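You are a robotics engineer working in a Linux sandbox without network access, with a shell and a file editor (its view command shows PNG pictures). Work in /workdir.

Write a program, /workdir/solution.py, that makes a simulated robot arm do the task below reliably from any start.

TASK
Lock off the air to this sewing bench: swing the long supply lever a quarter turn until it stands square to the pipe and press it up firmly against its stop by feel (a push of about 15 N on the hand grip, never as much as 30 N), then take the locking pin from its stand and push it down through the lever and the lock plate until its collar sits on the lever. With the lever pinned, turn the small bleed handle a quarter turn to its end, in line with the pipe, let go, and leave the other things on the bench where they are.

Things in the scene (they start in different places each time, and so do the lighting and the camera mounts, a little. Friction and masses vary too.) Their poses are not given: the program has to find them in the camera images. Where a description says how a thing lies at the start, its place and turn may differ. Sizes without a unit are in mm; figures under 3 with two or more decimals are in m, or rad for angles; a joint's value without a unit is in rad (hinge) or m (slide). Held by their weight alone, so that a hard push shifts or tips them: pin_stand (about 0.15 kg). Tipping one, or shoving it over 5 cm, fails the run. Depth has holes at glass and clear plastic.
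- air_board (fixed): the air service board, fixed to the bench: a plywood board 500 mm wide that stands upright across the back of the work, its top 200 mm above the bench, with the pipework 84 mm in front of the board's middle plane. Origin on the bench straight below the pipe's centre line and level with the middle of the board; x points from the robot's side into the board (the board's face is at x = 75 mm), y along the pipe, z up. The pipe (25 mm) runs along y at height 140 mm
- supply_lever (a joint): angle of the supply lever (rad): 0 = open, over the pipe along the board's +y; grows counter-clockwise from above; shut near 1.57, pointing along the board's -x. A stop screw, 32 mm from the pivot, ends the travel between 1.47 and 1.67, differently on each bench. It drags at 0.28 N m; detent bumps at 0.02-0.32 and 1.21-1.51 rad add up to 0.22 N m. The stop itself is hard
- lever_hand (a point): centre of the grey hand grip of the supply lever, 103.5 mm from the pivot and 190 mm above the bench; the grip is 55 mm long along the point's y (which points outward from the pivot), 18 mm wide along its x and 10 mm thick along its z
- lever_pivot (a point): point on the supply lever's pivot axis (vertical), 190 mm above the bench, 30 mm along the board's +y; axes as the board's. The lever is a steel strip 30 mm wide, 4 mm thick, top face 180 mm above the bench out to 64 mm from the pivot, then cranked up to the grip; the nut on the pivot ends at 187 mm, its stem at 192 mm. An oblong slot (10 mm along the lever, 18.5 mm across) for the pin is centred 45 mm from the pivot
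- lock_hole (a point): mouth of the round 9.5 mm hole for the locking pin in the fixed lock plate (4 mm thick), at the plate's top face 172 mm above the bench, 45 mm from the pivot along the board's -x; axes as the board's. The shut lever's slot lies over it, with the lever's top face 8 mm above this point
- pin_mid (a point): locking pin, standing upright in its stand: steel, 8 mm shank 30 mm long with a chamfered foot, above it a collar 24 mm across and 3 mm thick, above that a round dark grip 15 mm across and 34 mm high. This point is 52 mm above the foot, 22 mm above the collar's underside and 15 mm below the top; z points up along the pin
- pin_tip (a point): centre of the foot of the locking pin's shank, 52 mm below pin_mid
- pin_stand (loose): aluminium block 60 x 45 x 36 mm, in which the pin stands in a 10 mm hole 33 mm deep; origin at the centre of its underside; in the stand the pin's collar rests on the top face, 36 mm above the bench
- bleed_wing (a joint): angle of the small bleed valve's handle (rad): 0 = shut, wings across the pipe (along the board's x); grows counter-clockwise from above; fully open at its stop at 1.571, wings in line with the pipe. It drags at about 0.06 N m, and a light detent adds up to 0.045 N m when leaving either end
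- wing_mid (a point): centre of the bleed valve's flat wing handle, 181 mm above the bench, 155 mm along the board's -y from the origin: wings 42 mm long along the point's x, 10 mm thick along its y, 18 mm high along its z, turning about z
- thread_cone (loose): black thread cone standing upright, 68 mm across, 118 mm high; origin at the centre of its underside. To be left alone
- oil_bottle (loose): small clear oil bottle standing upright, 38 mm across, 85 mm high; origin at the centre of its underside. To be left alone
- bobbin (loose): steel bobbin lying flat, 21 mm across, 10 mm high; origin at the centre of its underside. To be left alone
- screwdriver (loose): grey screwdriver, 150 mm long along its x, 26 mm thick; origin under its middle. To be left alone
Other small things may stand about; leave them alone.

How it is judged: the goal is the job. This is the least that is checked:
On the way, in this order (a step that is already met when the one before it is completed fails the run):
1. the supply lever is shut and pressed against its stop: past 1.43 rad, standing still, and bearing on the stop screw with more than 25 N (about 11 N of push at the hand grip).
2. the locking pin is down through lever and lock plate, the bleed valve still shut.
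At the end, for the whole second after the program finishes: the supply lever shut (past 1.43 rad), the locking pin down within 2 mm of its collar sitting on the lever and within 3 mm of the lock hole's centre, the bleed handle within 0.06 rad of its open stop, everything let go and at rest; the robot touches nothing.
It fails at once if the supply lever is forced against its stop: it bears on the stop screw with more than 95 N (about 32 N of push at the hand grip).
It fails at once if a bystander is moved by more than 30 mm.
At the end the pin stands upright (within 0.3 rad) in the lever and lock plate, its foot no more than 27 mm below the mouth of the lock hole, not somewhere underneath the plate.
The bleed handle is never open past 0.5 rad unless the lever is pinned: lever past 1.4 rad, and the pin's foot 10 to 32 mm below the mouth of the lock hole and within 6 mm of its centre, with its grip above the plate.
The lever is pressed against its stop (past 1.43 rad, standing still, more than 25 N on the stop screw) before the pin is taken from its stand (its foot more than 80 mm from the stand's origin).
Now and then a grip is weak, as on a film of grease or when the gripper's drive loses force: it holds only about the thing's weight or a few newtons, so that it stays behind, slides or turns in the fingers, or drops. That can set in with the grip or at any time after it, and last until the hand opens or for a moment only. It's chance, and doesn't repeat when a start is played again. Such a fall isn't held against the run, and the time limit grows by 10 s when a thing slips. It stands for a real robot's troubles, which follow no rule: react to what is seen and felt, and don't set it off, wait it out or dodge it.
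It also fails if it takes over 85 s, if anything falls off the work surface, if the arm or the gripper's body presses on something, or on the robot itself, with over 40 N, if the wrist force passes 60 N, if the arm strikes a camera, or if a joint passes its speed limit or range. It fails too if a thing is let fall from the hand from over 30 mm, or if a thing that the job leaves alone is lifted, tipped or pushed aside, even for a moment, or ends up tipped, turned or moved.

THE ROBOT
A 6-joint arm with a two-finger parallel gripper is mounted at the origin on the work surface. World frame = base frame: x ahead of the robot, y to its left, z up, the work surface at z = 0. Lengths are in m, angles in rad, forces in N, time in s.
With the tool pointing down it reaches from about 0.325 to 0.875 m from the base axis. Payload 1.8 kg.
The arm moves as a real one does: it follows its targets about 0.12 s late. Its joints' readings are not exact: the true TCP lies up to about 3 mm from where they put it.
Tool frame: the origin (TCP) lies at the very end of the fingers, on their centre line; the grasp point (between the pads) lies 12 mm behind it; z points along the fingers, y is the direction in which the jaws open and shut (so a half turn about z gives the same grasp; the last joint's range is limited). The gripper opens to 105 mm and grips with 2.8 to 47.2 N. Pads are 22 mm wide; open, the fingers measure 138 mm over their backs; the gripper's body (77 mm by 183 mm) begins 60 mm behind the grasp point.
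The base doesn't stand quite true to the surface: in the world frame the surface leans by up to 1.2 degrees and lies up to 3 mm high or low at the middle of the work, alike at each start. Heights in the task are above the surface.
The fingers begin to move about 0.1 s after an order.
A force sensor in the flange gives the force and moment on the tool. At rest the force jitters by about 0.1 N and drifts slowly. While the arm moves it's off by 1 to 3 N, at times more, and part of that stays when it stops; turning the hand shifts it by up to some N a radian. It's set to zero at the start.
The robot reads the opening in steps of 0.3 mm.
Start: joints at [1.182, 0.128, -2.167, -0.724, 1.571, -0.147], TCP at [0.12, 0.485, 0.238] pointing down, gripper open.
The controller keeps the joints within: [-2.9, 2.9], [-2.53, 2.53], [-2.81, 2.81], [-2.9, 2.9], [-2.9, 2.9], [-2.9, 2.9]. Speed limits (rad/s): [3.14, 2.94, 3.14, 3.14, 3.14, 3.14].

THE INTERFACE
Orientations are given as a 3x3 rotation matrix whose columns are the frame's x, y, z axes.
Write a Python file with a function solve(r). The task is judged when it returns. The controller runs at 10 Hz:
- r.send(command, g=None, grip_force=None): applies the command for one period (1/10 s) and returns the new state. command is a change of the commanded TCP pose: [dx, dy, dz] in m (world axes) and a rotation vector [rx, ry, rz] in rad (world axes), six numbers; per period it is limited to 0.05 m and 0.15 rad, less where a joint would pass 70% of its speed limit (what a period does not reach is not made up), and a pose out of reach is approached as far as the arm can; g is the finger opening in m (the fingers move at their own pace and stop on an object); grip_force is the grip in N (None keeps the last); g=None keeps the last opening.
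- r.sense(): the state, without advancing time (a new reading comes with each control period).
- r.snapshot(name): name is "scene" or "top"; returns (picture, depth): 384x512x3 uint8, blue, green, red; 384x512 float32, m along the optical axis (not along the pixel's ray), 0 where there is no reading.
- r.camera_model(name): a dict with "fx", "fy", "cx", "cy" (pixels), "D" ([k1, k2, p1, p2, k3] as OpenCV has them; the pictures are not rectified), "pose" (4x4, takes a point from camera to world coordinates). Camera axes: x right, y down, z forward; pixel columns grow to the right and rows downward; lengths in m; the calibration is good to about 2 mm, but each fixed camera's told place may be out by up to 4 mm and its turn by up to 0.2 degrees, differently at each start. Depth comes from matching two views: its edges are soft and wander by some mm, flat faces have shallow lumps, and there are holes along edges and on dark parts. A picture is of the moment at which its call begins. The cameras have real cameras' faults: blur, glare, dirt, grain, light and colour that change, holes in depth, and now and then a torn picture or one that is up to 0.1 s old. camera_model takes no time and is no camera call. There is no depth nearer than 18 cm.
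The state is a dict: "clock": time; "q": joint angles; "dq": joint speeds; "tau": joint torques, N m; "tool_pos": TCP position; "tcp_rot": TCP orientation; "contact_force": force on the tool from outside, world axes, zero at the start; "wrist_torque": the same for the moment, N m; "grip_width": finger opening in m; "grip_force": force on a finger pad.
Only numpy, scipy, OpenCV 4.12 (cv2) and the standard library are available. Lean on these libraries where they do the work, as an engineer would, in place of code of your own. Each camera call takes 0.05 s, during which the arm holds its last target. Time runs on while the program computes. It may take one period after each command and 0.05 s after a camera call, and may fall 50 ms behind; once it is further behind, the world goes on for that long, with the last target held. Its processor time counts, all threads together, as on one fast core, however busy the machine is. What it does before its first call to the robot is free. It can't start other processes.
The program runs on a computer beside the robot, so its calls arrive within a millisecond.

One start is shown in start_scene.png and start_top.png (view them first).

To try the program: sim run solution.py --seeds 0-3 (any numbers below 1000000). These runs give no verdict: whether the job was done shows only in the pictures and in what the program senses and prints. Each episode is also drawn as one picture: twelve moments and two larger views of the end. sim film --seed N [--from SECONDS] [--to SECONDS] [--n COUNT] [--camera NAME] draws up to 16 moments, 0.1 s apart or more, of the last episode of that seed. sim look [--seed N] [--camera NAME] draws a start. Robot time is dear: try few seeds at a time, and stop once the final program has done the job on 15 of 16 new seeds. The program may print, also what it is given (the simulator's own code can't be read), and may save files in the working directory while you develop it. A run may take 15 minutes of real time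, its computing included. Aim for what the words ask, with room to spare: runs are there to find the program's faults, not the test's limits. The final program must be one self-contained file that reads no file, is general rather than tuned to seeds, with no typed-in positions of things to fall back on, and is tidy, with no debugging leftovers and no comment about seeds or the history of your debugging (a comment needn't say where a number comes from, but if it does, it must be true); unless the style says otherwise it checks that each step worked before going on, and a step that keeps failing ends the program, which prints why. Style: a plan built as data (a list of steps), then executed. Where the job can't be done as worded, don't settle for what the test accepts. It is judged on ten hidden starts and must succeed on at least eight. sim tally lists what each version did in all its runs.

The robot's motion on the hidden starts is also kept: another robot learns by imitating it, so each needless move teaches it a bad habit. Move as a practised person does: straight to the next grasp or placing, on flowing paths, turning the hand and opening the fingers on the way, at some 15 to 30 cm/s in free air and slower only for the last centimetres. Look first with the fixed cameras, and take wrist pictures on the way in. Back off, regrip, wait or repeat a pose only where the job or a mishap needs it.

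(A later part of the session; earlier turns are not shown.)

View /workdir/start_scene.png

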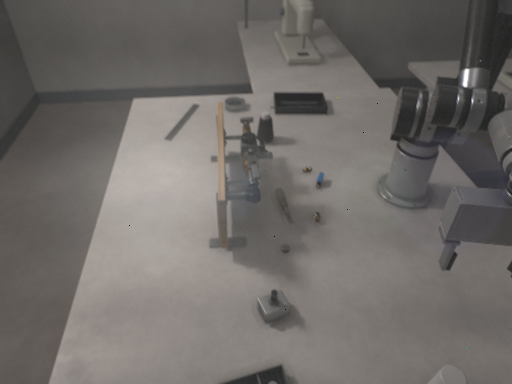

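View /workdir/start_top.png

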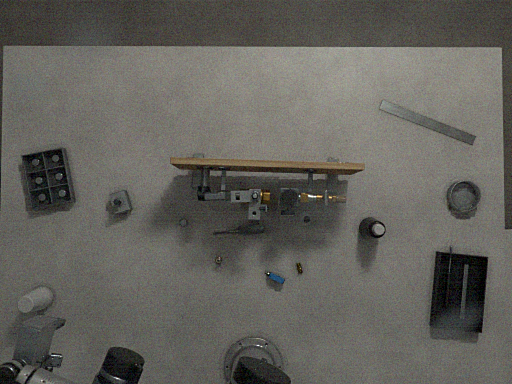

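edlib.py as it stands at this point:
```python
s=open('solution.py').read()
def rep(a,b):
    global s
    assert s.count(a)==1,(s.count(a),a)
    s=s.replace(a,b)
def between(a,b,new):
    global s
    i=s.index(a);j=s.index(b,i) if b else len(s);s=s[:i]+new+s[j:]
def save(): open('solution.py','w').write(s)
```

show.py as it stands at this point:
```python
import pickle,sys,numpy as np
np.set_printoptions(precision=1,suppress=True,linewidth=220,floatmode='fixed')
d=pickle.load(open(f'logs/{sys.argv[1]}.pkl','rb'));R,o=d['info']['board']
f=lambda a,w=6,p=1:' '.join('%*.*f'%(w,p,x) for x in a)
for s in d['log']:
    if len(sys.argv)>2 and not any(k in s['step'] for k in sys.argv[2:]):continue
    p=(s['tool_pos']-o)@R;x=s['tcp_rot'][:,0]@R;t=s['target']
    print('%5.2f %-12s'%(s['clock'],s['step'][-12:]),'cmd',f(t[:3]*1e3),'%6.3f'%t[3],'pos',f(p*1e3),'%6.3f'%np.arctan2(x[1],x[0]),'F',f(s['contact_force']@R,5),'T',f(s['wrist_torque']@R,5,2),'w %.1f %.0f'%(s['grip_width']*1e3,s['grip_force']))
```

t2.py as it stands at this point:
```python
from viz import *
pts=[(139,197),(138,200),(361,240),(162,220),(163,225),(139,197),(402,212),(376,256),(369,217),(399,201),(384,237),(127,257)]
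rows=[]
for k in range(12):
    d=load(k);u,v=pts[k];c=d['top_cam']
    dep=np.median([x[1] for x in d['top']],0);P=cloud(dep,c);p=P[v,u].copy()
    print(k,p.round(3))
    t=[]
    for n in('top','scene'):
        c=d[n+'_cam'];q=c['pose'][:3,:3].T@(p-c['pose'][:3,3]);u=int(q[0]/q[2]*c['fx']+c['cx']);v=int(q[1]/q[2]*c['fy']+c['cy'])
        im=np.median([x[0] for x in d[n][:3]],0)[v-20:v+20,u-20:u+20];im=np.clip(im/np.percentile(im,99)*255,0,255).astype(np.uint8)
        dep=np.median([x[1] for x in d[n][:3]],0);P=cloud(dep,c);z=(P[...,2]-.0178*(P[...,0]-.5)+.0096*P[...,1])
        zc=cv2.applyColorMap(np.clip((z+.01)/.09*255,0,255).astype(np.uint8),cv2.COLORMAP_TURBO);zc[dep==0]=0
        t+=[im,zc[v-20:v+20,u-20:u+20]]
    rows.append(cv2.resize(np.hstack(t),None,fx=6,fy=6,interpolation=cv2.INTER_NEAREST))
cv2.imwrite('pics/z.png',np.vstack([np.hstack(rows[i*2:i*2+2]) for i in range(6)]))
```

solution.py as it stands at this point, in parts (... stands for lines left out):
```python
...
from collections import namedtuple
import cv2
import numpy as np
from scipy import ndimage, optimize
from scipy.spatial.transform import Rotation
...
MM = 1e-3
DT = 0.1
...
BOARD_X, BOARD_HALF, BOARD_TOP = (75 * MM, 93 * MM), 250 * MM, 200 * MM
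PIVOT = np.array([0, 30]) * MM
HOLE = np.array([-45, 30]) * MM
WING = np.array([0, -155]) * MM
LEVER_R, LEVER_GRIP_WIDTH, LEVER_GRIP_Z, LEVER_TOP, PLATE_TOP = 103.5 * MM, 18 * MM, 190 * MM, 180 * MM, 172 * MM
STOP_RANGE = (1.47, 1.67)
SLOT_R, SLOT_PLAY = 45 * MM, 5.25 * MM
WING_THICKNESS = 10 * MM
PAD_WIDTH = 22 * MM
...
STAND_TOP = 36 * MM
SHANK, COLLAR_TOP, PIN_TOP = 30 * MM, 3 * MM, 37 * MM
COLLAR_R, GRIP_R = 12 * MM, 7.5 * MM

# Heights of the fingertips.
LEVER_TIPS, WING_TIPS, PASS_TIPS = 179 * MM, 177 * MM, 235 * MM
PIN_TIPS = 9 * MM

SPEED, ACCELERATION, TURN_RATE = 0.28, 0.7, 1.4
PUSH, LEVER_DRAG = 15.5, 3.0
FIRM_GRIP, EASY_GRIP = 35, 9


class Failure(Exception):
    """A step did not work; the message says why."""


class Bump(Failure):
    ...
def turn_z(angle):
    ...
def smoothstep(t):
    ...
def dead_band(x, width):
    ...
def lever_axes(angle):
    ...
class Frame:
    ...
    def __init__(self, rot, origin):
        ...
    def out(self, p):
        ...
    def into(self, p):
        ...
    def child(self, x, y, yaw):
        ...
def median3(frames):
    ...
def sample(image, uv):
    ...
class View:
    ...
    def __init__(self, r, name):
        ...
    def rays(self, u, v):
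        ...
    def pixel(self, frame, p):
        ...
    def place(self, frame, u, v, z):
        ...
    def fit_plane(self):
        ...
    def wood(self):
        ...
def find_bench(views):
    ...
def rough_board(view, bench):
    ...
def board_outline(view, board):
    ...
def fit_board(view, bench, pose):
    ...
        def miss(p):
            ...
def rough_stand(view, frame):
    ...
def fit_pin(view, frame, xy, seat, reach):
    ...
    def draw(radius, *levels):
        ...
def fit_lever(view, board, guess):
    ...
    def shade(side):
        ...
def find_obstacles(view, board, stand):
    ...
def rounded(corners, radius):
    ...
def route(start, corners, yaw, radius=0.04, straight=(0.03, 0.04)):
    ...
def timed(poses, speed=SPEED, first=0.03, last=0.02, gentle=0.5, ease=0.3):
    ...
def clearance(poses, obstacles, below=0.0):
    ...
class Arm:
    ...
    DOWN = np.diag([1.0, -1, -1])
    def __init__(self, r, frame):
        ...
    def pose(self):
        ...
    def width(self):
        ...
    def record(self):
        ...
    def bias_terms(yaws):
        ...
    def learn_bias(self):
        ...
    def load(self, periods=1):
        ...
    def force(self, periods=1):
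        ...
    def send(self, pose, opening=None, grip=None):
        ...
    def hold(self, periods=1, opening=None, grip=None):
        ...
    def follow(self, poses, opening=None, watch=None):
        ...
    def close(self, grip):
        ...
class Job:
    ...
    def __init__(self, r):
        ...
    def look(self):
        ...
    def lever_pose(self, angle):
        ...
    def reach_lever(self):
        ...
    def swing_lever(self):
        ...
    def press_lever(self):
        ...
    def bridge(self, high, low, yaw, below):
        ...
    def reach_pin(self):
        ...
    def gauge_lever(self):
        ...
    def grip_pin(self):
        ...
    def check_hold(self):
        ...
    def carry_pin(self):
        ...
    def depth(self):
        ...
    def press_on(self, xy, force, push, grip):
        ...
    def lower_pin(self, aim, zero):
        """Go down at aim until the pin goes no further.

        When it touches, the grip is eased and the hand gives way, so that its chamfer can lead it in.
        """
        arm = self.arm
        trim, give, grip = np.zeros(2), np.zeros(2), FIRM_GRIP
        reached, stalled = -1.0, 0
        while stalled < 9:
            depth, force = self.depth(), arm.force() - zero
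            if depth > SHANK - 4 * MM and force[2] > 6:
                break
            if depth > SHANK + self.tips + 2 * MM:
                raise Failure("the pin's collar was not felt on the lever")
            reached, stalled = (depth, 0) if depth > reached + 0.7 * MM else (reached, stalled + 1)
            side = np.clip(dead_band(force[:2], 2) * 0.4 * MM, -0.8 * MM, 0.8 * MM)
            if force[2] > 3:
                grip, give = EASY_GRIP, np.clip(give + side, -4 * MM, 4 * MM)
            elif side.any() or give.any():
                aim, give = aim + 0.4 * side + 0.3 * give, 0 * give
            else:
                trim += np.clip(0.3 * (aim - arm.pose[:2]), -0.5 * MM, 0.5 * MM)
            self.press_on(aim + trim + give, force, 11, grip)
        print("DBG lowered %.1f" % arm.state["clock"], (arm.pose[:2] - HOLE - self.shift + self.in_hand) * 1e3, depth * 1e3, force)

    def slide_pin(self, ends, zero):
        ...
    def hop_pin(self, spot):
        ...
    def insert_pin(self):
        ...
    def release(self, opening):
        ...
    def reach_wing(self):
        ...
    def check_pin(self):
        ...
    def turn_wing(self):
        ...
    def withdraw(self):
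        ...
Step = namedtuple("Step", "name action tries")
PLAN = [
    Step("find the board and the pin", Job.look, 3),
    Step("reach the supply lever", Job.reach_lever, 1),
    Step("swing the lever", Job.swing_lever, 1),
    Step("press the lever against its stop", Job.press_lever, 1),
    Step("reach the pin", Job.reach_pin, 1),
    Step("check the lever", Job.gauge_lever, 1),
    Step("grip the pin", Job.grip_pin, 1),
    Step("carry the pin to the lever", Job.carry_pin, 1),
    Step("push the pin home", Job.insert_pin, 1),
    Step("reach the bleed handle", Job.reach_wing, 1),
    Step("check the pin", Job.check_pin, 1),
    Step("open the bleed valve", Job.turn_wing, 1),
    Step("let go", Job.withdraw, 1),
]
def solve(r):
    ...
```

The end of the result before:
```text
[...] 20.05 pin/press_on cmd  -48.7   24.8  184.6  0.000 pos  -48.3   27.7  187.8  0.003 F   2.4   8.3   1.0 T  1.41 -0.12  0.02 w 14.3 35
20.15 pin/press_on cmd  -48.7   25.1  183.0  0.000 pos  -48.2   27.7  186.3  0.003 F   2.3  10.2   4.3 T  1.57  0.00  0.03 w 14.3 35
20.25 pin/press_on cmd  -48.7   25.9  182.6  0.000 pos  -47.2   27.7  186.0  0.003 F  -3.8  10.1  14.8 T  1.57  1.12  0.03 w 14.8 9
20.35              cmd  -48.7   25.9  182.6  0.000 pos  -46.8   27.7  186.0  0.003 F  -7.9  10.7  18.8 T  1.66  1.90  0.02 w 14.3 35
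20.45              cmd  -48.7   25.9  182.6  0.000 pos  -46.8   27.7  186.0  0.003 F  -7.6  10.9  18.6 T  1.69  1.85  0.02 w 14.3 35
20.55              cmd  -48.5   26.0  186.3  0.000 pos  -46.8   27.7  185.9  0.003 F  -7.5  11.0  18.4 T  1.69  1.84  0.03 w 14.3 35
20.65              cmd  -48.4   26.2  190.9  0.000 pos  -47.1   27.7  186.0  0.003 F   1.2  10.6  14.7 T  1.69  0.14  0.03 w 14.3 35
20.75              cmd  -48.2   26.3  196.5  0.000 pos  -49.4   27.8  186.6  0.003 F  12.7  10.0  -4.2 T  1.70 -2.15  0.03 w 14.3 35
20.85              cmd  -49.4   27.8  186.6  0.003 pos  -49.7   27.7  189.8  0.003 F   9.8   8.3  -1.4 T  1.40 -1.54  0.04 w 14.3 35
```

```bash
cd /workdir; cat > test_hov.txt <<'E'

def _hover(job):
    job.arm.hold(1); View(job.r,'scene'); job.arm.hold(1)
def _side(job): View(job.r,'scene')
PLAN=PLAN[:6]+[Step('side',_side,1)]+PLAN[6:8]+[Step('hover',_hover,1)]+PLAN[8:9]
E
python3 - <<'E'
from edlib import *
rep('''            else:
                trim += np.clip(0.3 * (aim - arm.pose[:2]), -0.5 * MM, 0.5 * MM)
''','''            else:
                trim = 0.5 * trim + np.clip(0.4 * (aim - arm.pose[:2]), -0.7 * MM, 0.7 * MM)
''')
rep('EASY_GRIP = 35, 9','EASY_GRIP = 35, 14')
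save()
E
cat solution.py test_hov.txt wrap.txt > dev.py; sim run dev.py --seeds 3,9,12,14,15 | grep -v -e "DBG step" -e drawn -e printed -e peaks -e "DBG yaw" -e "DBG push"
cat > hov.py <<'E'
import pickle,sys,numpy as np,cv2
sys.path.insert(0,'.')
from solution import *
class Fake:
    def __init__(s,d,i): s.d=d;s.i=i
    def camera_model(s,n): return s.d['cams'][n]
    def snapshot(s,n): s.i+=1; assert s.d['snaps'][s.i-1][1]==n; return s.d['snaps'][s.i-1][2]
if __name__=='__main__':
  rows=[]
  for k in sys.argv[1:]:
    d=pickle.load(open(f'logs/{k}.pkl','rb'));B=Frame(*d['info']['board']);t=[]
    for i in (9,12):
        v=View(Fake(d,i),'scene');u,w=v.pixel(B,[*HOLE,.195]).astype(int)
        c=v.image[w-28:w+22,u-25:u+25];t.append(np.clip(c/np.percentile(c,99)*255,0,255))
    h=v.height[w-28:w+22,u-25:u+25];zc=cv2.applyColorMap(np.clip(np.nan_to_num((h-.13)/.14)*255,0,255).astype(np.uint8),cv2.COLORMAP_TURBO)
    t+=[np.clip(128+1.5*(t[1]-t[0]),0,255),zc]
    rows.append(cv2.resize(np.hstack(t).astype(np.uint8),None,fx=7,fy=7,interpolation=cv2.INTER_CUBIC))
  cv2.imwrite('pics/z.png',np.vstack(rows))
E
python3 hov.py $(ls -t logs | head -5 | sed 's/.pkl//' | tac)
```

View /workdir/pics/z.png

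```text
seed 3: ran (21.55 s)
    DBG lever seen 1.5863671024416335 1.5563671024416335
    DBG shift [-0.04  2.81]
    DBG lowered 16.9 [1.01 0.56] 2.629161480107639 [-2.09 -0.74 14.5 ]
    DBG lowered 19.9 [-2.55 -0.43] 29.696392603010462 [-1.16  0.43  8.42]
    The air is locked off and the bleed valve is open.
    LOG 0d1b
seed 9: ran (21.01 s, 0.06 s of it while the program computed)
    DBG lever seen 1.485972500475819 1.485972500475819
    DBG shift [-0.04 -0.47]
    DBG lowered 16.1 [2.01 0.56] 1.6700522969304854 [-2.23  0.44 16.37]
    DBG lowered 19.4 [-2.18  2.09] 31.051419204330383 [-4.81 -2.1  12.17]
    The air is locked off and the bleed valve is open.
    LOG 74ef
seed 12: ran (28.25 s)
    DBG lever seen 1.6183601969728258 1.6203601969728259
    DBG shift [ 0.04 -0.74]
    DBG lowered 17.9 [2.36 1.56] 0.9124487813089999 [-2.16 -1.32 14.38]
    DBG lowered 20.6 [-1.92 -0.25] 3.6542915393960316 [-2.21 -0.85 14.79]
    DBG lowered 23.4 [6.58 0.11] 0.9642610089995729 [-2.17 -0.95 14.49]
    DBG lowered 26.6 [-5.71 -0.34] 30.645852962341515 [-0.23  3.04  7.62]
    The air is locked off and the bleed valve is open.
    LOG 138a
seed 14: ran (21.75 s)
    DBG lever seen 1.5634127038845802 1.5834127038845802
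    DBG shift [-0.02 -2.85]
    DBG lowered 16.9 [1.14 0.46] 2.196027135135281 [-0.99 -0.1   9.49]
    DBG lowered 20.1 [-2.01  0.02] 31.85200875809935 [-8.34  0.76 16.09]
    The air is locked off and the bleed valve is open.
    LOG e063
seed 15: ran (23.15 s)
    DBG lever seen 1.629832437189459 1.629832437189459
    DBG shift [ 0.04 -0.6 ]
    DBG lowered 16.6 [1.91 0.62] 1.4616266927822419 [-2.42 -0.69 16.95]
    DBG lowered 19.9 [-2.6  -1.44] 11.35226263164138 [-3.36  2.94 10.09]
    DBG dropped
    DBG lowered 21.6 [-4.76  2.57] 30.77579474931838 [ 1.24 -9.38  6.03]
    The air is locked off and the bleed valve is open.
    LOG 07e7
5 run
```

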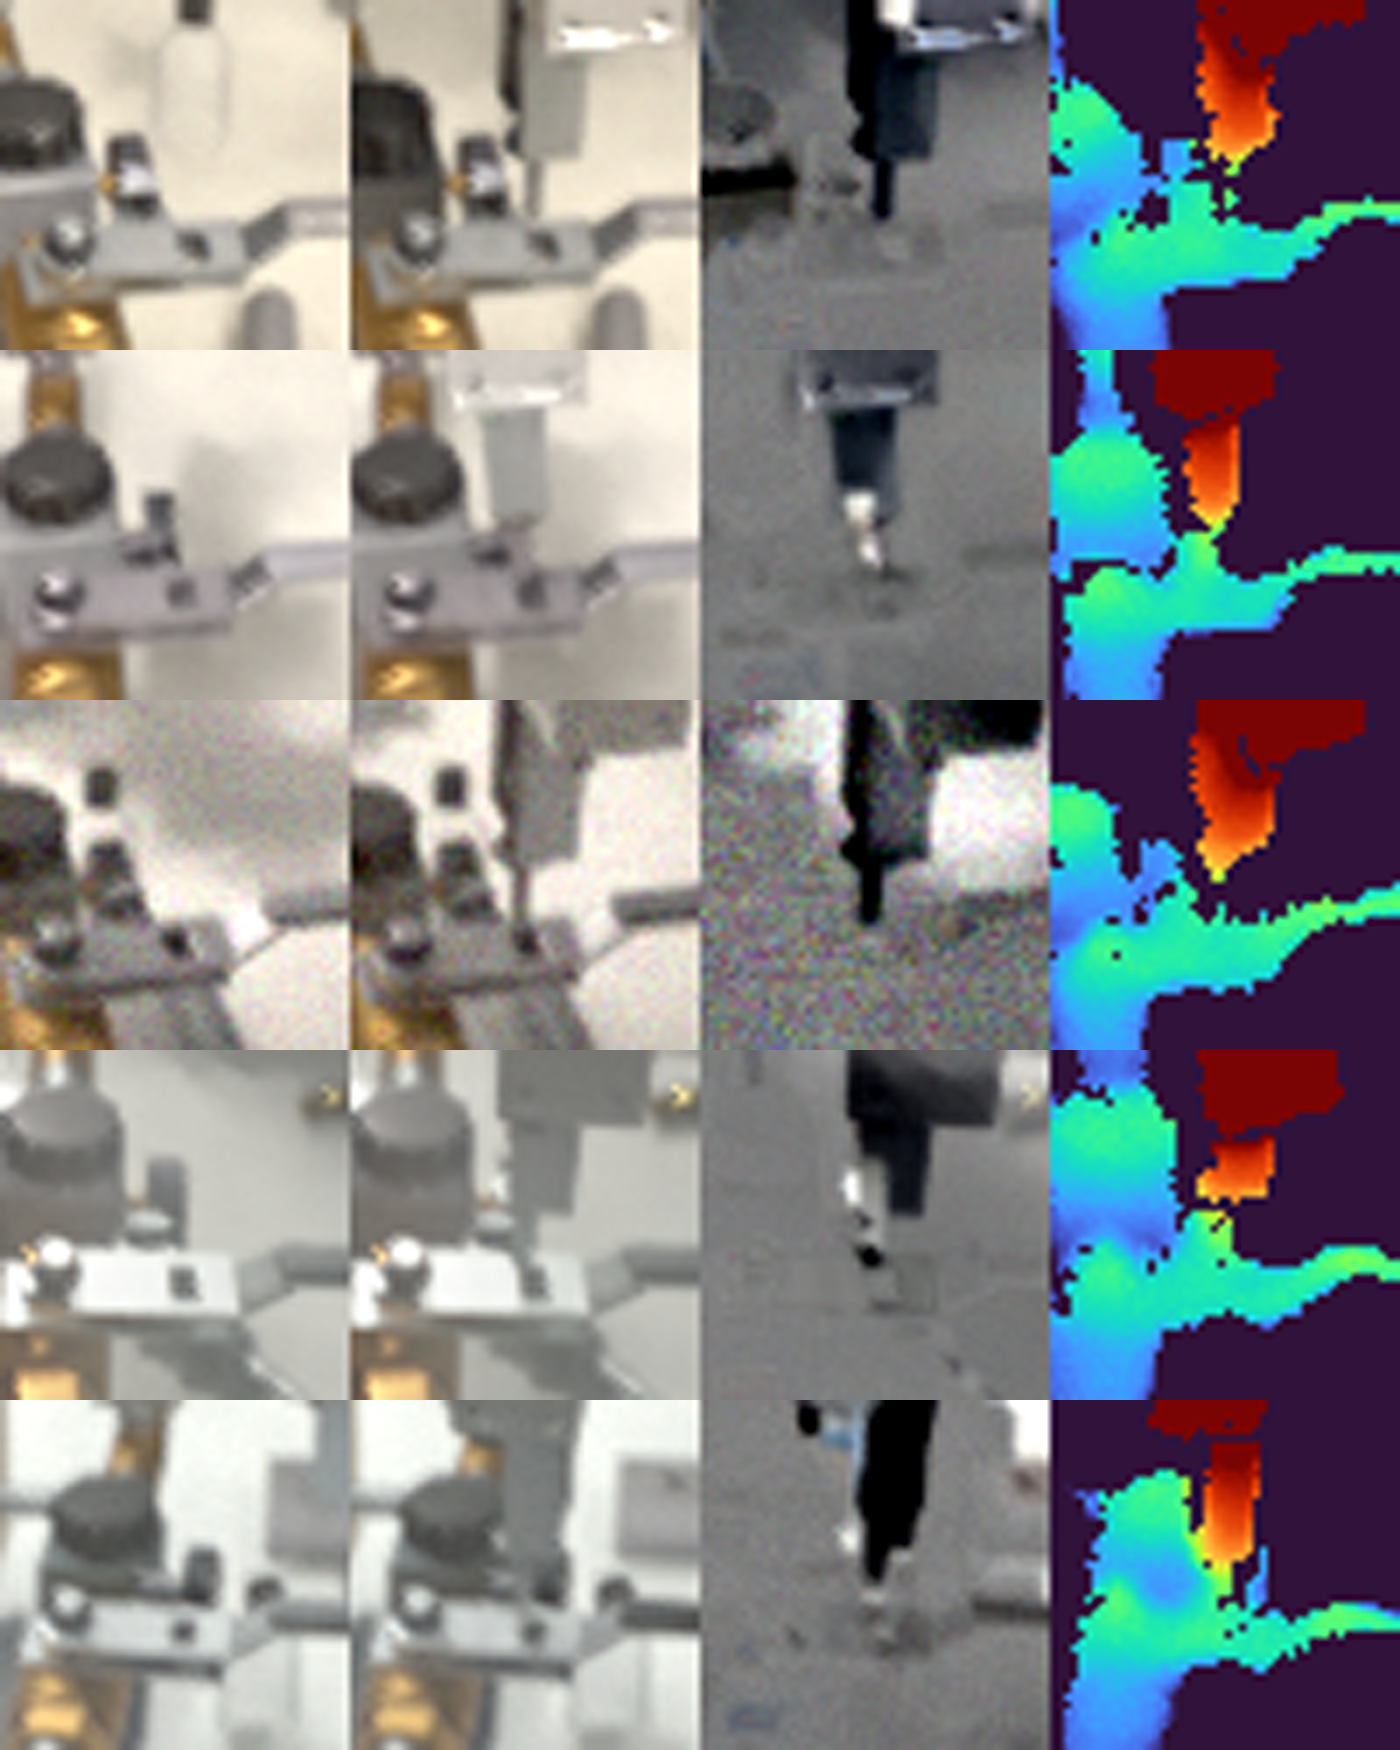

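```bash
cd /workdir; cat > res.py <<'E'
import pickle,glob,os,numpy as np
from hov import *
np.set_printoptions(precision=1,suppress=True,linewidth=200,floatmode='fixed')
out=[]
for f in sorted(glob.glob('logs/*.pkl'),key=os.path.getmtime):
    d=pickle.load(open(f,'rb'));I=d['info']
    if 'tips' not in I: continue
    B=Frame(*I['board']);TB=Frame(*I['top_board'])
    L=[s for s in d['log'] if 'insert' in s['step']]
    if not L: continue
    P=np.array([B.into(s['tool_pos']) for s in L]);F=np.array([s['contact_force']@B.rot for s in L]);F-=F[:3].mean(0)
    dep=.21+I['tips']-P[:,2];m=(dep>.017)&(dep<.0285)&(F[:,2]<2)
    if not m.any(): continue
    Ff=F[m][-3:,:2].mean(0);est=P[m][-3:,:2].mean(0)+Ff/4e3+.5e-3*np.clip(Ff/1.5,-1,1)
    top=View(Fake(d,0),'top');pin,sh=fit_pin(top,TB,I['pin'],STAND_TOP,2)
    g=[s for s in d['log'] if 'grip_pin' in s['step']][-1];gp=B.into(g['tool_pos'])[:2]
    # top-only prediction, in world
    need=(est-gp)-((TB.out([*HOLE,.18])-TB.out([*pin,.055]))@B.rot)[:2]
    need2=(est-gp)-(HOLE-pin)
    after=View(Fake(d,len(d['snaps'])-6),'top')
    pw=TB.out([*pin,0]);hw=TB.out([*HOLE,0])
    print(f[5:9],'pin',pw[:2]*1e3,'hole',hw[:2]*1e3,'yaw %.2f %.1f'%(np.arctan2(B.rot[1,0],B.rot[0,0]),I['pin_yaw']),'need x top %.1f fused %.1f'%(need[0]*1e3,need2[0]*1e3),'y %.1f'%((est-HOLE-I['shift'])[1]*1e3),'F',Ff,'shift',I['shift']*1e3,'contact %.0f'%F[dep<.015,2].max(),'seat %.1f'%(dep.max()*1e3))
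    if abs(I['pin_yaw'])<.01: out.append([pin[1]-HOLE[1],pw[0]-hw[0],need[0],need2[0]])
o=np.array(out)
for c in (2,3):
  for A in (np.c_[np.ones(len(o)),o[:,0]],np.c_[np.ones(len(o)),o[:,0],o[:,1]]):
    x=np.linalg.lstsq(A,o[:,c],rcond=None)[0];print(x*1e3,'%.2f'%((A@x-o[:,c]).std()*1e3))
E
python3 res.py
```

```text
7cdd pin [514.1 323.8] hole [554.0 117.5] yaw -0.20 0.0 need x top 0.7 fused 0.9 y 1.3 F [2.0 2.3] shift [-0.0 -0.1] contact 3 seat 30.0
f292 pin [448.8 286.8] hole [565.0  88.1] yaw -0.17 0.0 need x top 1.2 fused 1.0 y -0.4 F [ 0.3 -0.8] shift [-0.0  0.8] contact 0 seat 29.9
e949 pin [502.4 349.3] hole [553.2  15.3] yaw 0.18 0.0 need x top 0.4 fused 0.4 y 0.2 F [1.2 0.3] shift [ 0.0 -2.6] contact 2 seat 29.8
e84f pin [510.3 331.1] hole [541.7  45.7] yaw -0.16 0.0 need x top -0.0 fused -0.4 y 0.4 F [0.2 0.8] shift [-0.1 -2.4] contact 1 seat 39.3
6841 pin [ 451.9 -339.9] hole [488.9 117.5] yaw -0.05 0.0 need x top -0.4 fused -0.5 y 0.7 F [-0.2  1.9] shift [0.0 0.4] contact 1 seat 30.3
6fa5 pin [ 344.4 -379.9] hole [495.0  59.9] yaw 0.11 0.0 need x top -1.0 fused -0.8 y 0.4 F [-0.2  1.4] shift [-0.1  5.3] contact 1 seat 29.5
bc8d pin [423.6 265.9] hole [515.5 139.6] yaw -0.09 -0.5 need x top 3.5 fused 3.3 y -3.3 F [3.3 3.4] shift [-0.1  3.1] contact 19 seat 30.2
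db3d pin [336.9 386.4] hole [619.6 -25.7] yaw -0.19 0.0 need x top -0.2 fused -0.0 y -0.3 F [ 0.5 -0.6] shift [0.2 2.4] contact 1 seat 30.0
6aed pin [440.1 356.5] hole [626.3  32.2] yaw -0.10 0.0 need x top 0.6 fused 0.8 y 1.4 F [2.4 2.7] shift [-0.2 -2.4] contact 3 seat 30.5
0b4b pin [ 380.1 -390.3] hole [508.1 -10.9] yaw -0.14 0.0 need x top -3.0 fused -3.3 y -0.3 F [ 0.6 -1.0] shift [ 0.1 -1.0] contact 14 seat 34.8
74ef pin [ 498.4 -420.9] hole [472.1 123.3] yaw 0.11 0.0 need x top -4.2 fused -4.0 y 1.9 F [-0.3 -0.0] shift [-0.0 -0.5] contact 16 seat 31.1
0d1b pin [ 375.9 -291.4] hole [577.8  60.6] yaw 0.03 0.0 need x top -2.7 fused -2.3 y -0.2 F [2.9 0.4] shift [-0.0  2.8] contact 15 seat 29.7
e063 pin [ 521.3 -338.7] hole [470.4  96.5] yaw 0.15 0.0 need x top -3.8 fused -3.8 y 0.3 F [-0.6  0.1] shift [-0.0 -2.9] contact 17 seat 31.9
138a pin [ 373.2 -423.6] hole [417.6 190.7] yaw -0.13 0.0 need x top -6.1 fused -5.5 y 0.9 F [1.6 4.5] shift [ 0.0 -0.7] contact 14 seat 30.6
07e7 pin [ 399.0 -341.7] hole [497.8   2.0] yaw -0.18 0.0 need x top -3.7 fused -4.0 y -0.0 F [ 1.4 -8.7] shift [ 0.0 -0.6] contact 17 seat 30.8
[-0.9  5.0] 1.25
[-1.0  4.9 -0.6] 1.24
[-0.9  4.8] 1.22
[-1.0  4.7 -1.3] 1.21
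```

```bash
cd /workdir; python3 show.py 0d1b insert | sed -n 6,20p; echo; python3 show.py e063 insert | sed -n 6,20p; echo; python3 show.py 138a insert | sed -n 30,50p; echo; python3 show.py 07e7 insert | sed -n 18,80p
```

```text
15.05 pin/press_on cmd  -45.4   32.4  218.6  0.000 pos  -45.2   33.4  221.3 -0.000 F  -0.9  -3.2  -1.3 T -0.03  0.02 -0.03 w 14.3 35
15.15 pin/press_on cmd  -45.4   32.4  217.0  0.000 pos  -45.2   33.4  219.7 -0.000 F  -0.0  -2.5  -0.4 T -0.04  0.10 -0.02 w 14.3 35
15.25 pin/press_on cmd  -45.5   32.4  215.4  0.000 pos  -45.1   33.4  218.4 -0.000 F  -1.5  -2.3   3.8 T -0.03  0.31 -0.02 w 14.3 35
15.35 pin/press_on cmd  -45.5   32.4  215.0  0.000 pos  -44.2   33.4  218.1 -0.000 F  -2.8  -2.2   7.9 T -0.02  0.65 -0.02 w 14.5 14
15.45 pin/press_on cmd  -45.7   32.4  215.0  0.000 pos  -43.9   33.4  218.0 -0.000 F  -3.3  -2.4   9.1 T  0.02  0.74 -0.02 w 14.5 14
15.55 pin/press_on cmd  -46.2   32.4  215.0  0.000 pos  -44.0   33.4  217.9 -0.000 F  -2.9  -2.4   9.6 T  0.01  0.73 -0.02 w 14.5 14
15.65 pin/press_on cmd  -46.5   32.4  215.0  0.000 pos  -44.1   33.4  217.8 -0.000 F  -2.4  -2.2  11.4 T  0.01  0.69 -0.02 w 14.5 14
15.75 pin/press_on cmd  -46.7   32.4  215.0  0.000 pos  -44.2   33.4  217.7 -0.000 F  -2.3  -2.4  12.2 T  0.00  0.67 -0.02 w 14.5 14
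15.85 pin/press_on cmd  -46.7   32.4  215.0  0.000 pos  -44.3   33.4  217.7 -0.000 F  -2.3  -2.3  12.8 T -0.00  0.65 -0.02 w 14.5 14
15.95 pin/press_on cmd  -46.8   32.4  215.1  0.000 pos  -44.3   33.4  217.6 -0.000 F  -2.3  -2.4  13.1 T -0.01  0.64 -0.02 w 14.5 14
16.05 pin/press_on cmd  -46.9   32.4  215.2  0.000 pos  -44.3   33.4  217.6 -0.000 F  -2.1  -2.6  13.1 T -0.00  0.63 -0.02 w 14.5 14
16.15 pin/press_on cmd  -46.9   32.4  215.3  0.000 pos  -44.3   33.4  217.6 -0.000 F  -1.9  -2.4  13.2 T -0.00  0.63 -0.02 w 14.5 14
16.25 pin/press_on cmd  -46.9   32.4  215.4  0.000 pos  -44.3   33.4  217.6 -0.000 F  -2.2  -2.5  13.1 T -0.00  0.62 -0.02 w 14.5 14
16.35 pin/press_on cmd  -46.9   32.4  215.6  0.000 pos  -44.3   33.4  217.6 -0.000 F  -2.0  -2.4  13.1 T -0.00  0.62 -0.02 w 14.5 14
16.45 pin/press_on cmd  -46.9   32.4  215.7  0.000 pos  -44.3   33.4  217.6 -0.000 F  -2.1  -2.6  13.3 T  0.00  0.63 -0.02 w 14.5 14

15.15 pin/press_on cmd  -45.4   26.7  219.1  0.000 pos  -45.1   27.7  221.8  0.000 F   0.5   0.2  -0.1 T  0.00  0.01 -0.00 w 14.5 22
15.25 pin/press_on cmd  -45.4   26.7  217.5  0.000 pos  -45.1   27.7  220.2  0.000 F  -0.1   0.6  -0.3 T -0.00  0.00  0.00 w 14.5 22
15.35 pin/press_on cmd  -45.4   26.7  215.9  0.000 pos  -44.8   27.7  219.0  0.000 F  -0.3   0.7   1.9 T  0.05  0.02 -0.00 w 14.5 22
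15.45 pin/press_on cmd  -45.4   26.7  215.3  0.000 pos  -44.0   27.6  218.5  0.000 F  -1.7   1.0   8.8 T  0.02  0.27  0.00 w 14.5 14
15.55 pin/press_on cmd  -45.4   26.7  215.3  0.000 pos  -43.4   27.5  218.4 -0.000 F  -2.4   0.7  11.2 T  0.07  0.49 -0.00 w 14.5 14
15.65 pin/press_on cmd  -45.6   26.7  215.3  0.000 pos  -43.3   27.5  218.4 -0.000 F  -2.8   1.2  11.5 T  0.07  0.52  0.01 w 14.5 14
15.75 pin/press_on cmd  -46.0   26.7  215.3  0.000 pos  -43.4   27.6  218.4  0.000 F  -2.9   1.0  11.9 T  0.06  0.50  0.01 w 14.5 14
15.85 pin/press_on cmd  -46.4   26.7  215.3  0.000 pos  -43.4   27.5  218.3 -0.000 F  -2.7   1.3  13.2 T  0.05  0.47 -0.00 w 14.5 14
15.95 pin/press_on cmd  -46.6   26.7  215.4  0.000 pos  -43.5   27.5  218.3 -0.000 F  -2.7   1.3  14.3 T  0.05  0.43  0.00 w 14.5 14
16.05 pin/press_on cmd  -46.9   26.7  215.6  0.000 pos  -43.6   27.6  218.2  0.000 F  -2.7   1.1  15.7 T  0.03  0.40  0.00 w 14.5 14
16.15 pin/press_on cmd  -47.3   26.7  216.0  0.000 pos  -43.7   27.6  218.2 -0.000 F  -2.3   1.3  16.4 T  0.04  0.37  0.00 w 14.5 14
16.25 pin/press_on cmd  -47.4   26.7  216.5  0.000 pos  -43.7   27.6  218.1 -0.000 F  -2.2   1.1  16.7 T  0.03  0.36  0.00 w 14.5 14
16.35 pin/press_on cmd  -47.5   26.7  217.1  0.000 pos  -43.7   27.6  218.1 -0.000 F  -2.1   0.8  16.5 T  0.03  0.36 -0.00 w 14.5 14
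16.45 pin/press_on cmd  -47.6   26.7  217.6  0.000 pos  -43.7   27.6  218.1  0.000 F  -2.1   0.8  16.1 T  0.03  0.35 -0.00 w 14.5 14
16.55 pin/press_on cmd  -47.7   26.7  218.0  0.000 pos  -43.8   27.6  218.4 -0.000 F  -1.7   1.3   8.8 T  0.02  0.33  0.01 w 14.5 14

19.15 pin/press_on cmd  -48.8   27.8  220.5  0.000 pos  -48.6   28.3  223.3 -0.000 F  -0.2   3.0   0.1 T -0.11 -0.00  0.04 w 14.3 35
19.25 pin/press_on cmd  -48.8   27.8  218.9  0.000 pos  -48.7   28.3  221.7 -0.000 F  -0.0   3.0   0.4 T -0.11 -0.00  0.04 w 14.3 35
19.35 pin/press_on cmd  -48.8   27.8  217.3  0.000 pos  -48.6   28.3  220.2 -0.000 F   0.2   3.2   0.2 T -0.11 -0.00  0.03 w 14.3 35
19.45 pin/press_on cmd  -48.8   27.8  215.7  0.000 pos  -48.6   28.4  218.5 -0.000 F   0.3   3.0   0.8 T -0.10  0.01  0.03 w 14.3 35
19.55 pin/press_on cmd  -48.8   27.8  214.1  0.000 pos  -47.9   28.6  217.7 -0.000 F  -2.7   0.8   7.8 T -0.41  0.45  0.04 w 14.3 35
19.65 pin/press_on cmd  -48.9   27.8  214.1  0.000 pos  -47.1   29.0  217.3 -0.000 F  -3.1   0.0  12.7 T -0.59  0.60  0.02 w 14.5 14
19.75 pin/press_on cmd  -49.2   27.7  214.1  0.000 pos  -46.9   29.1  217.2 -0.000 F  -2.8   0.7  12.3 T -0.48  0.57  0.02 w 14.5 14
19.85 pin/press_on cmd  -49.4   27.7  214.1  0.000 pos  -47.0   29.1  217.2 -0.000 F  -2.6   1.0  13.1 T -0.45  0.54  0.02 w 14.5 14
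19.95 pin/press_on cmd  -49.5   27.7  214.2  0.000 pos  -47.1   29.0  217.1 -0.000 F  -2.5   1.2  13.4 T -0.43  0.52  0.02 w 14.5 14
20.05 pin/press_on cmd  -49.6   27.7  214.2  0.000 pos  -47.1   29.0  217.1 -0.000 F  -2.6   1.0  14.0 T -0.42  0.51  0.02 w 14.5 14
20.15 pin/press_on cmd  -49.7   27.7  214.3  0.000 pos  -47.1   29.0  217.1 -0.000 F  -2.7   0.9  13.8 T -0.41  0.50  0.02 w 14.5 14
20.25 pin/press_on cmd  -49.8   27.7  214.5  0.000 pos  -47.1   29.0  217.1 -0.000 F  -2.5   1.4  14.2 T -0.41  0.50  0.02 w 14.5 14
20.35 pin/press_on cmd  -49.9   27.7  214.6  0.000 pos  -47.1   29.0  217.1 -0.000 F  -2.3   1.2  14.1 T -0.40  0.50  0.02 w 14.5 14
20.45 pin/press_on cmd  -49.9   27.7  214.8  0.000 pos  -47.1   29.0  217.1 -0.000 F  -2.6   1.4  14.2 T -0.40  0.49  0.02 w 14.5 14
20.55 pin/press_on cmd  -50.0   27.7  214.9  0.000 pos  -47.2   29.0  217.1 -0.000 F  -2.4   1.3  13.8 T -0.40  0.50  0.02 w 14.5 14
20.65 _pin/hop_pin cmd  -50.0   27.7  220.1  0.000 pos  -47.4   29.3  217.1  0.001 F  -2.5   0.9  13.3 T -0.55  0.50  0.02 w 14.3 35
20.75 _pin/hop_pin cmd  -47.2   29.0  225.1  0.000 pos  -49.6   28.7  216.8  0.001 F   0.8   2.0   1.2 T -0.07 -0.05  0.02 w 14.3 35
20.85 _pin/hop_pin cmd  -47.2   29.0  230.1  0.000 pos  -51.2   28.1  218.2  0.001 F  -0.1   1.9  -1.1 T -0.10 -0.01  0.03 w 14.3 35
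20.95 _pin/hop_pin cmd  -45.0   28.7  231.7  0.000 pos  -49.0   28.9  225.1  0.001 F  -0.1   2.3  -0.4 T -0.08 -0.01  0.03 w 14.3 35
21.05 _pin/hop_pin cmd  -42.8   28.5  231.7  0.000 pos  -46.4   30.0  230.8  0.001 F  -0.5   1.7  -0.1 T -0.09 -0.02  0.04 w 14.3 35
21.15 _pin/hop_pin cmd  -41.7   28.4  231.7  0.000 pos  -44.6   30.7  232.8  0.002 F  -0.5   1.9  -1.0 T -0.09  0.02  0.02 w 14.3 35

16.55 pin/press_on cmd  -47.3   29.0  217.7  0.000 pos  -43.2   30.0  219.0 -0.000 F  -0.4  -3.4  17.2 T  0.05  0.43 -0.11 w 14.5 14
16.65 pin/press_on cmd  -47.5   29.0  218.1  0.000 pos  -43.2   30.0  219.0 -0.000 F  -0.0  -3.2  14.6 T  0.06  0.42 -0.11 w 14.5 14
16.75 _pin/hop_pin cmd  -47.5   29.0  222.0  0.000 pos  -43.7   30.0  219.2 -0.000 F   1.6  -3.0   9.3 T  0.12  0.00 -0.12 w 14.3 35
16.85 _pin/hop_pin cmd  -43.2   30.0  227.0  0.000 pos  -46.1   29.9  219.2 -0.000 F   3.7  -3.4   7.0 T  0.10 -0.31 -0.12 w 14.3 35
16.95 _pin/hop_pin cmd  -43.2   30.0  231.4  0.000 pos  -47.6   29.8  219.8 -0.000 F   1.6  -3.8  -0.7 T  0.08  0.07 -0.12 w 14.3 35
17.05 _pin/hop_pin cmd  -45.4   29.2  231.4  0.000 pos  -45.8   29.9  225.3 -0.000 F   1.9  -2.6   0.5 T  0.07  0.01 -0.10 w 14.3 35
17.15 _pin/hop_pin cmd  -47.5   28.3  231.4  0.000 pos  -45.7   29.8  230.0 -0.000 F   2.0  -3.1  -0.0 T  0.06  0.06 -0.10 w 14.3 35
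17.25 _pin/hop_pin cmd  -48.6   27.9  231.4  0.000 pos  -45.6   29.8  233.4 -0.000 F   1.6  -2.8  -0.4 T  0.06  0.07 -0.11 w 14.3 35
17.35 pin/press_on cmd  -49.3   27.2  229.8  0.000 pos  -45.4   29.8  235.1  0.001 F   1.9  -3.3   0.2 T  0.07  0.01 -0.10 w 14.3 35
17.45 pin/press_on cmd  -49.6   26.8  228.2  0.000 pos  -48.0   29.7  232.7  0.003 F   1.0  -3.5   0.3 T  0.09  0.03 -0.11 w 14.3 35
17.55 pin/press_on cmd  -49.4   26.6  226.6  0.000 pos  -50.1   29.7  230.7  0.004 F   1.9  -3.1  -0.2 T  0.09  0.06 -0.11 w 14.3 35
17.65 pin/press_on cmd  -48.4   26.5  225.0  0.000 pos  -49.4   29.7  231.0  0.005 F   1.5  -2.8   0.5 T  0.08  0.04 -0.10 w 14.3 35
17.75 pin/press_on cmd  -48.2   26.5  223.4  0.000 pos  -48.5   29.0  229.0  0.004 F   2.4  -3.0   0.3 T  0.08  0.05 -0.11 w 14.3 35
17.85 pin/press_on cmd  -48.4   26.7  221.8  0.000 pos  -48.3   28.1  225.7  0.002 F   0.9  -2.9   0.3 T  0.07  0.00 -0.08 w 14.3 35
17.95 pin/press_on cmd  -48.6   27.2  220.2  0.000 pos  -48.4   27.7  223.2  0.001 F   1.8  -2.8   0.6 T  0.07  0.02 -0.10 w 14.3 35
18.05 pin/press_on cmd  -48.7   27.6  218.6  0.000 pos  -48.5   27.7  221.5  0.001 F   1.4  -2.7   1.1 T  0.09  0.01 -0.09 w 14.3 35
18.15 pin/press_on cmd  -48.7   27.8  217.0  0.000 pos  -48.5   27.7  219.9  0.001 F   1.5  -3.1   1.1 T  0.10 -0.00 -0.10 w 14.3 35
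18.25 pin/press_on cmd  -48.7   27.9  215.4  0.000 pos  -48.4   27.7  218.3  0.001 F   1.8  -3.5   0.9 T  0.10  0.00 -0.11 w 14.3 35
18.35 pin/press_on cmd  -48.7   27.9  213.8  0.000 pos  -48.5   27.7  216.5  0.000 F   1.6  -3.1   0.7 T  0.09  0.05 -0.11 w 14.3 35
18.45 pin/press_on cmd  -48.7   28.0  212.2  0.000 pos  -48.4   27.7  214.9 -0.000 F   1.8  -3.2   0.8 T  0.09  0.04 -0.11 w 14.3 35
18.55 pin/press_on cmd  -48.7   28.0  210.6  0.000 pos  -48.4   27.7  213.3 -0.001 F   1.4  -2.8   0.5 T  0.07  0.04 -0.10 w 14.3 35
18.65 pin/press_on cmd  -48.7   28.0  209.0  0.000 pos  -48.4   27.8  211.7 -0.001 F   1.3  -2.8   0.2 T  0.08  0.04 -0.10 w 14.3 35
18.75 pin/press_on cmd  -48.7   28.0  207.4  0.000 pos  -47.7   27.8  210.9 -0.001 F  -1.9  -3.4   8.3 T  0.07  0.63 -0.10 w 14.3 35
18.85 pin/press_on cmd  -49.4   28.0  207.4  0.000 pos  -48.2   27.9  209.3 -0.001 F  -0.3  -0.1   6.8 T  0.66  0.28 -0.09 w 14.5 14
18.95 pin/press_on cmd  -49.5   28.2  207.1  0.000 pos  -48.0   27.9  209.2 -0.001 F  -0.1   0.2   8.2 T  0.76  0.33 -0.08 w 14.5 14
19.05 pin/press_on cmd  -49.6   28.6  207.1  0.000 pos  -48.1   27.9  209.2 -0.001 F   0.0  -0.2   8.2 T  0.76  0.32 -0.07 w 14.5 14
19.15 pin/press_on cmd  -49.6   28.8  207.0  0.000 pos  -48.1   27.9  209.2 -0.002 F  -0.1  -0.0   7.9 T  0.76  0.33 -0.08 w 14.5 14
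19.25 pin/press_on cmd  -49.6   29.1  206.9  0.000 pos  -48.1   27.9  209.2 -0.003 F  -0.1  -0.2   7.6 T  0.77  0.34 -0.08 w 14.5 14
19.35 pin/press_on cmd  -49.6   29.3  206.8  0.000 pos  -48.1   27.9  209.2 -0.003 F  -0.2   0.2   7.4 T  0.77  0.33 -0.08 w 14.5 14
19.45 pin/press_on cmd  -49.7   29.7  206.6  0.000 pos  -48.1   27.9  209.2 -0.004 F  -0.1   0.2   6.9 T  0.76  0.34 -0.08 w 14.5 14
19.55 pin/press_on cmd  -49.7   30.1  206.4  0.000 pos  -47.9   27.9  209.1 -0.005 F  -0.8   0.2   9.0 T  0.76  0.41 -0.08 w 14.5 14
19.65 pin/press_on cmd  -50.0   30.5  206.4  0.000 pos  -47.7   27.9  209.1 -0.006 F  -1.2  -0.2  11.1 T  0.77  0.56 -0.08 w 14.5 14
19.75 pin/press_on cmd  -50.5   30.8  206.4  0.000 pos  -47.6   27.9  209.1 -0.006 F  -1.4   0.2  10.3 T  0.79  0.58 -0.07 w 14.5 14
19.85 pin/press_on cmd  -51.0   31.1  206.4  0.000 pos  -47.7   28.0  209.0 -0.007 F  -1.0  -0.1  12.6 T  0.71  0.51 -0.08 w 14.5 14
19.95 pin/press_on cmd  -51.0   29.8  206.6  0.000 pos  -48.0   28.3  208.9 -0.007 F  -1.1  -1.5  14.4 T  0.36  0.56 -0.09 w 14.3 35
20.05 pin/press_on cmd  -51.0   30.6  207.1  0.000 pos  -48.0   28.3  208.9 -0.007 F  -1.1  -1.5  14.5 T  0.36  0.52 -0.09 w 14.3 35
20.15 pin/press_on cmd  -51.0   31.4  207.5  0.000 pos  -48.0   28.3  208.9 -0.007 F  -1.1  -1.5  14.2 T  0.37  0.53 -0.09 w 14.3 35
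20.25 pin/press_on cmd  -51.0   32.2  207.9  0.000 pos  -48.1   28.4  208.8 -0.007 F  -0.7  -2.0  14.0 T  0.15  0.49 -0.10 w 14.3 35
20.35 pin/press_on cmd  -51.0   33.0  208.3  0.000 pos  -48.3   29.0  208.8 -0.007 F  -0.4  -4.7  12.2 T -0.42  0.38 -0.12 w 14.3 35
20.45 pin/press_on cmd  -51.0   33.8  208.5  0.000 pos  -48.4   29.5  208.7 -0.008 F   0.9  -4.3   8.6 T -0.35  0.29 -0.13 w 14.3 35
20.55 pin/press_on cmd  -51.0   34.6  208.5  0.000 pos  -49.6   30.6  207.7 -0.007 F   2.0  -3.6   0.1 T  0.09  0.05 -0.13 w 14.3 35
20.65 pin/press_on cmd  -51.0   34.6  205.5  0.000 pos  -50.3   31.9  207.4 -0.005 F   3.2  -9.4   0.9 T -1.11 -0.27 -0.15 w 14.3 35
20.75 pin/press_on cmd  -50.3   31.6  202.5  0.000 pos  -50.4   32.2  207.3 -0.004 F   3.3 -10.4   2.1 T -1.40 -0.35 -0.17 w 14.3 35
20.85 pin/press_on cmd  -50.3   31.2  199.5  0.000 pos  -50.0   32.2  206.0 -0.004 F   2.6 -10.3   2.3 T -1.50 -0.20 -0.17 w 14.3 35
20.95 pin/press_on cmd  -50.3   30.9  196.5  0.000 pos  -50.0   32.1  202.9 -0.002 F   2.3 -11.9   2.8 T -1.69 -0.33 -0.16 w 14.3 35
21.05 pin/press_on cmd  -50.3   30.6  193.5  0.000 pos  -50.1   32.1  199.7 -0.001 F   3.5 -11.0   2.5 T -1.71 -0.36 -0.15 w 14.3 35
21.15 pin/press_on cmd  -50.3   30.3  190.5  0.000 pos  -50.0   32.0  196.8 -0.001 F   3.2 -12.5   1.9 T -1.78 -0.37 -0.17 w 14.3 35
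21.25 pin/press_on cmd  -50.3   30.0  188.9  0.000 pos  -50.1   32.0  193.9 -0.000 F   4.3 -12.4   3.0 T -1.87 -0.45 -0.17 w 14.3 35
21.35 pin/press_on cmd  -50.3   29.6  187.3  0.000 pos  -50.0   31.9  191.9  0.001 F   4.1 -13.1   3.6 T -1.94 -0.48 -0.19 w 14.3 35
21.45 pin/press_on cmd  -50.2   28.8  186.7  0.000 pos  -50.2   32.0  190.2  0.002 F   4.2 -10.8   2.7 T -1.57 -0.42 -0.17 w 14.5 14
21.55 pin/press_on cmd  -50.2   29.1  185.1  0.000 pos  -49.9   32.0  189.6  0.003 F   3.2 -12.1   6.3 T -1.74 -0.18 -0.16 w 14.5 14
```

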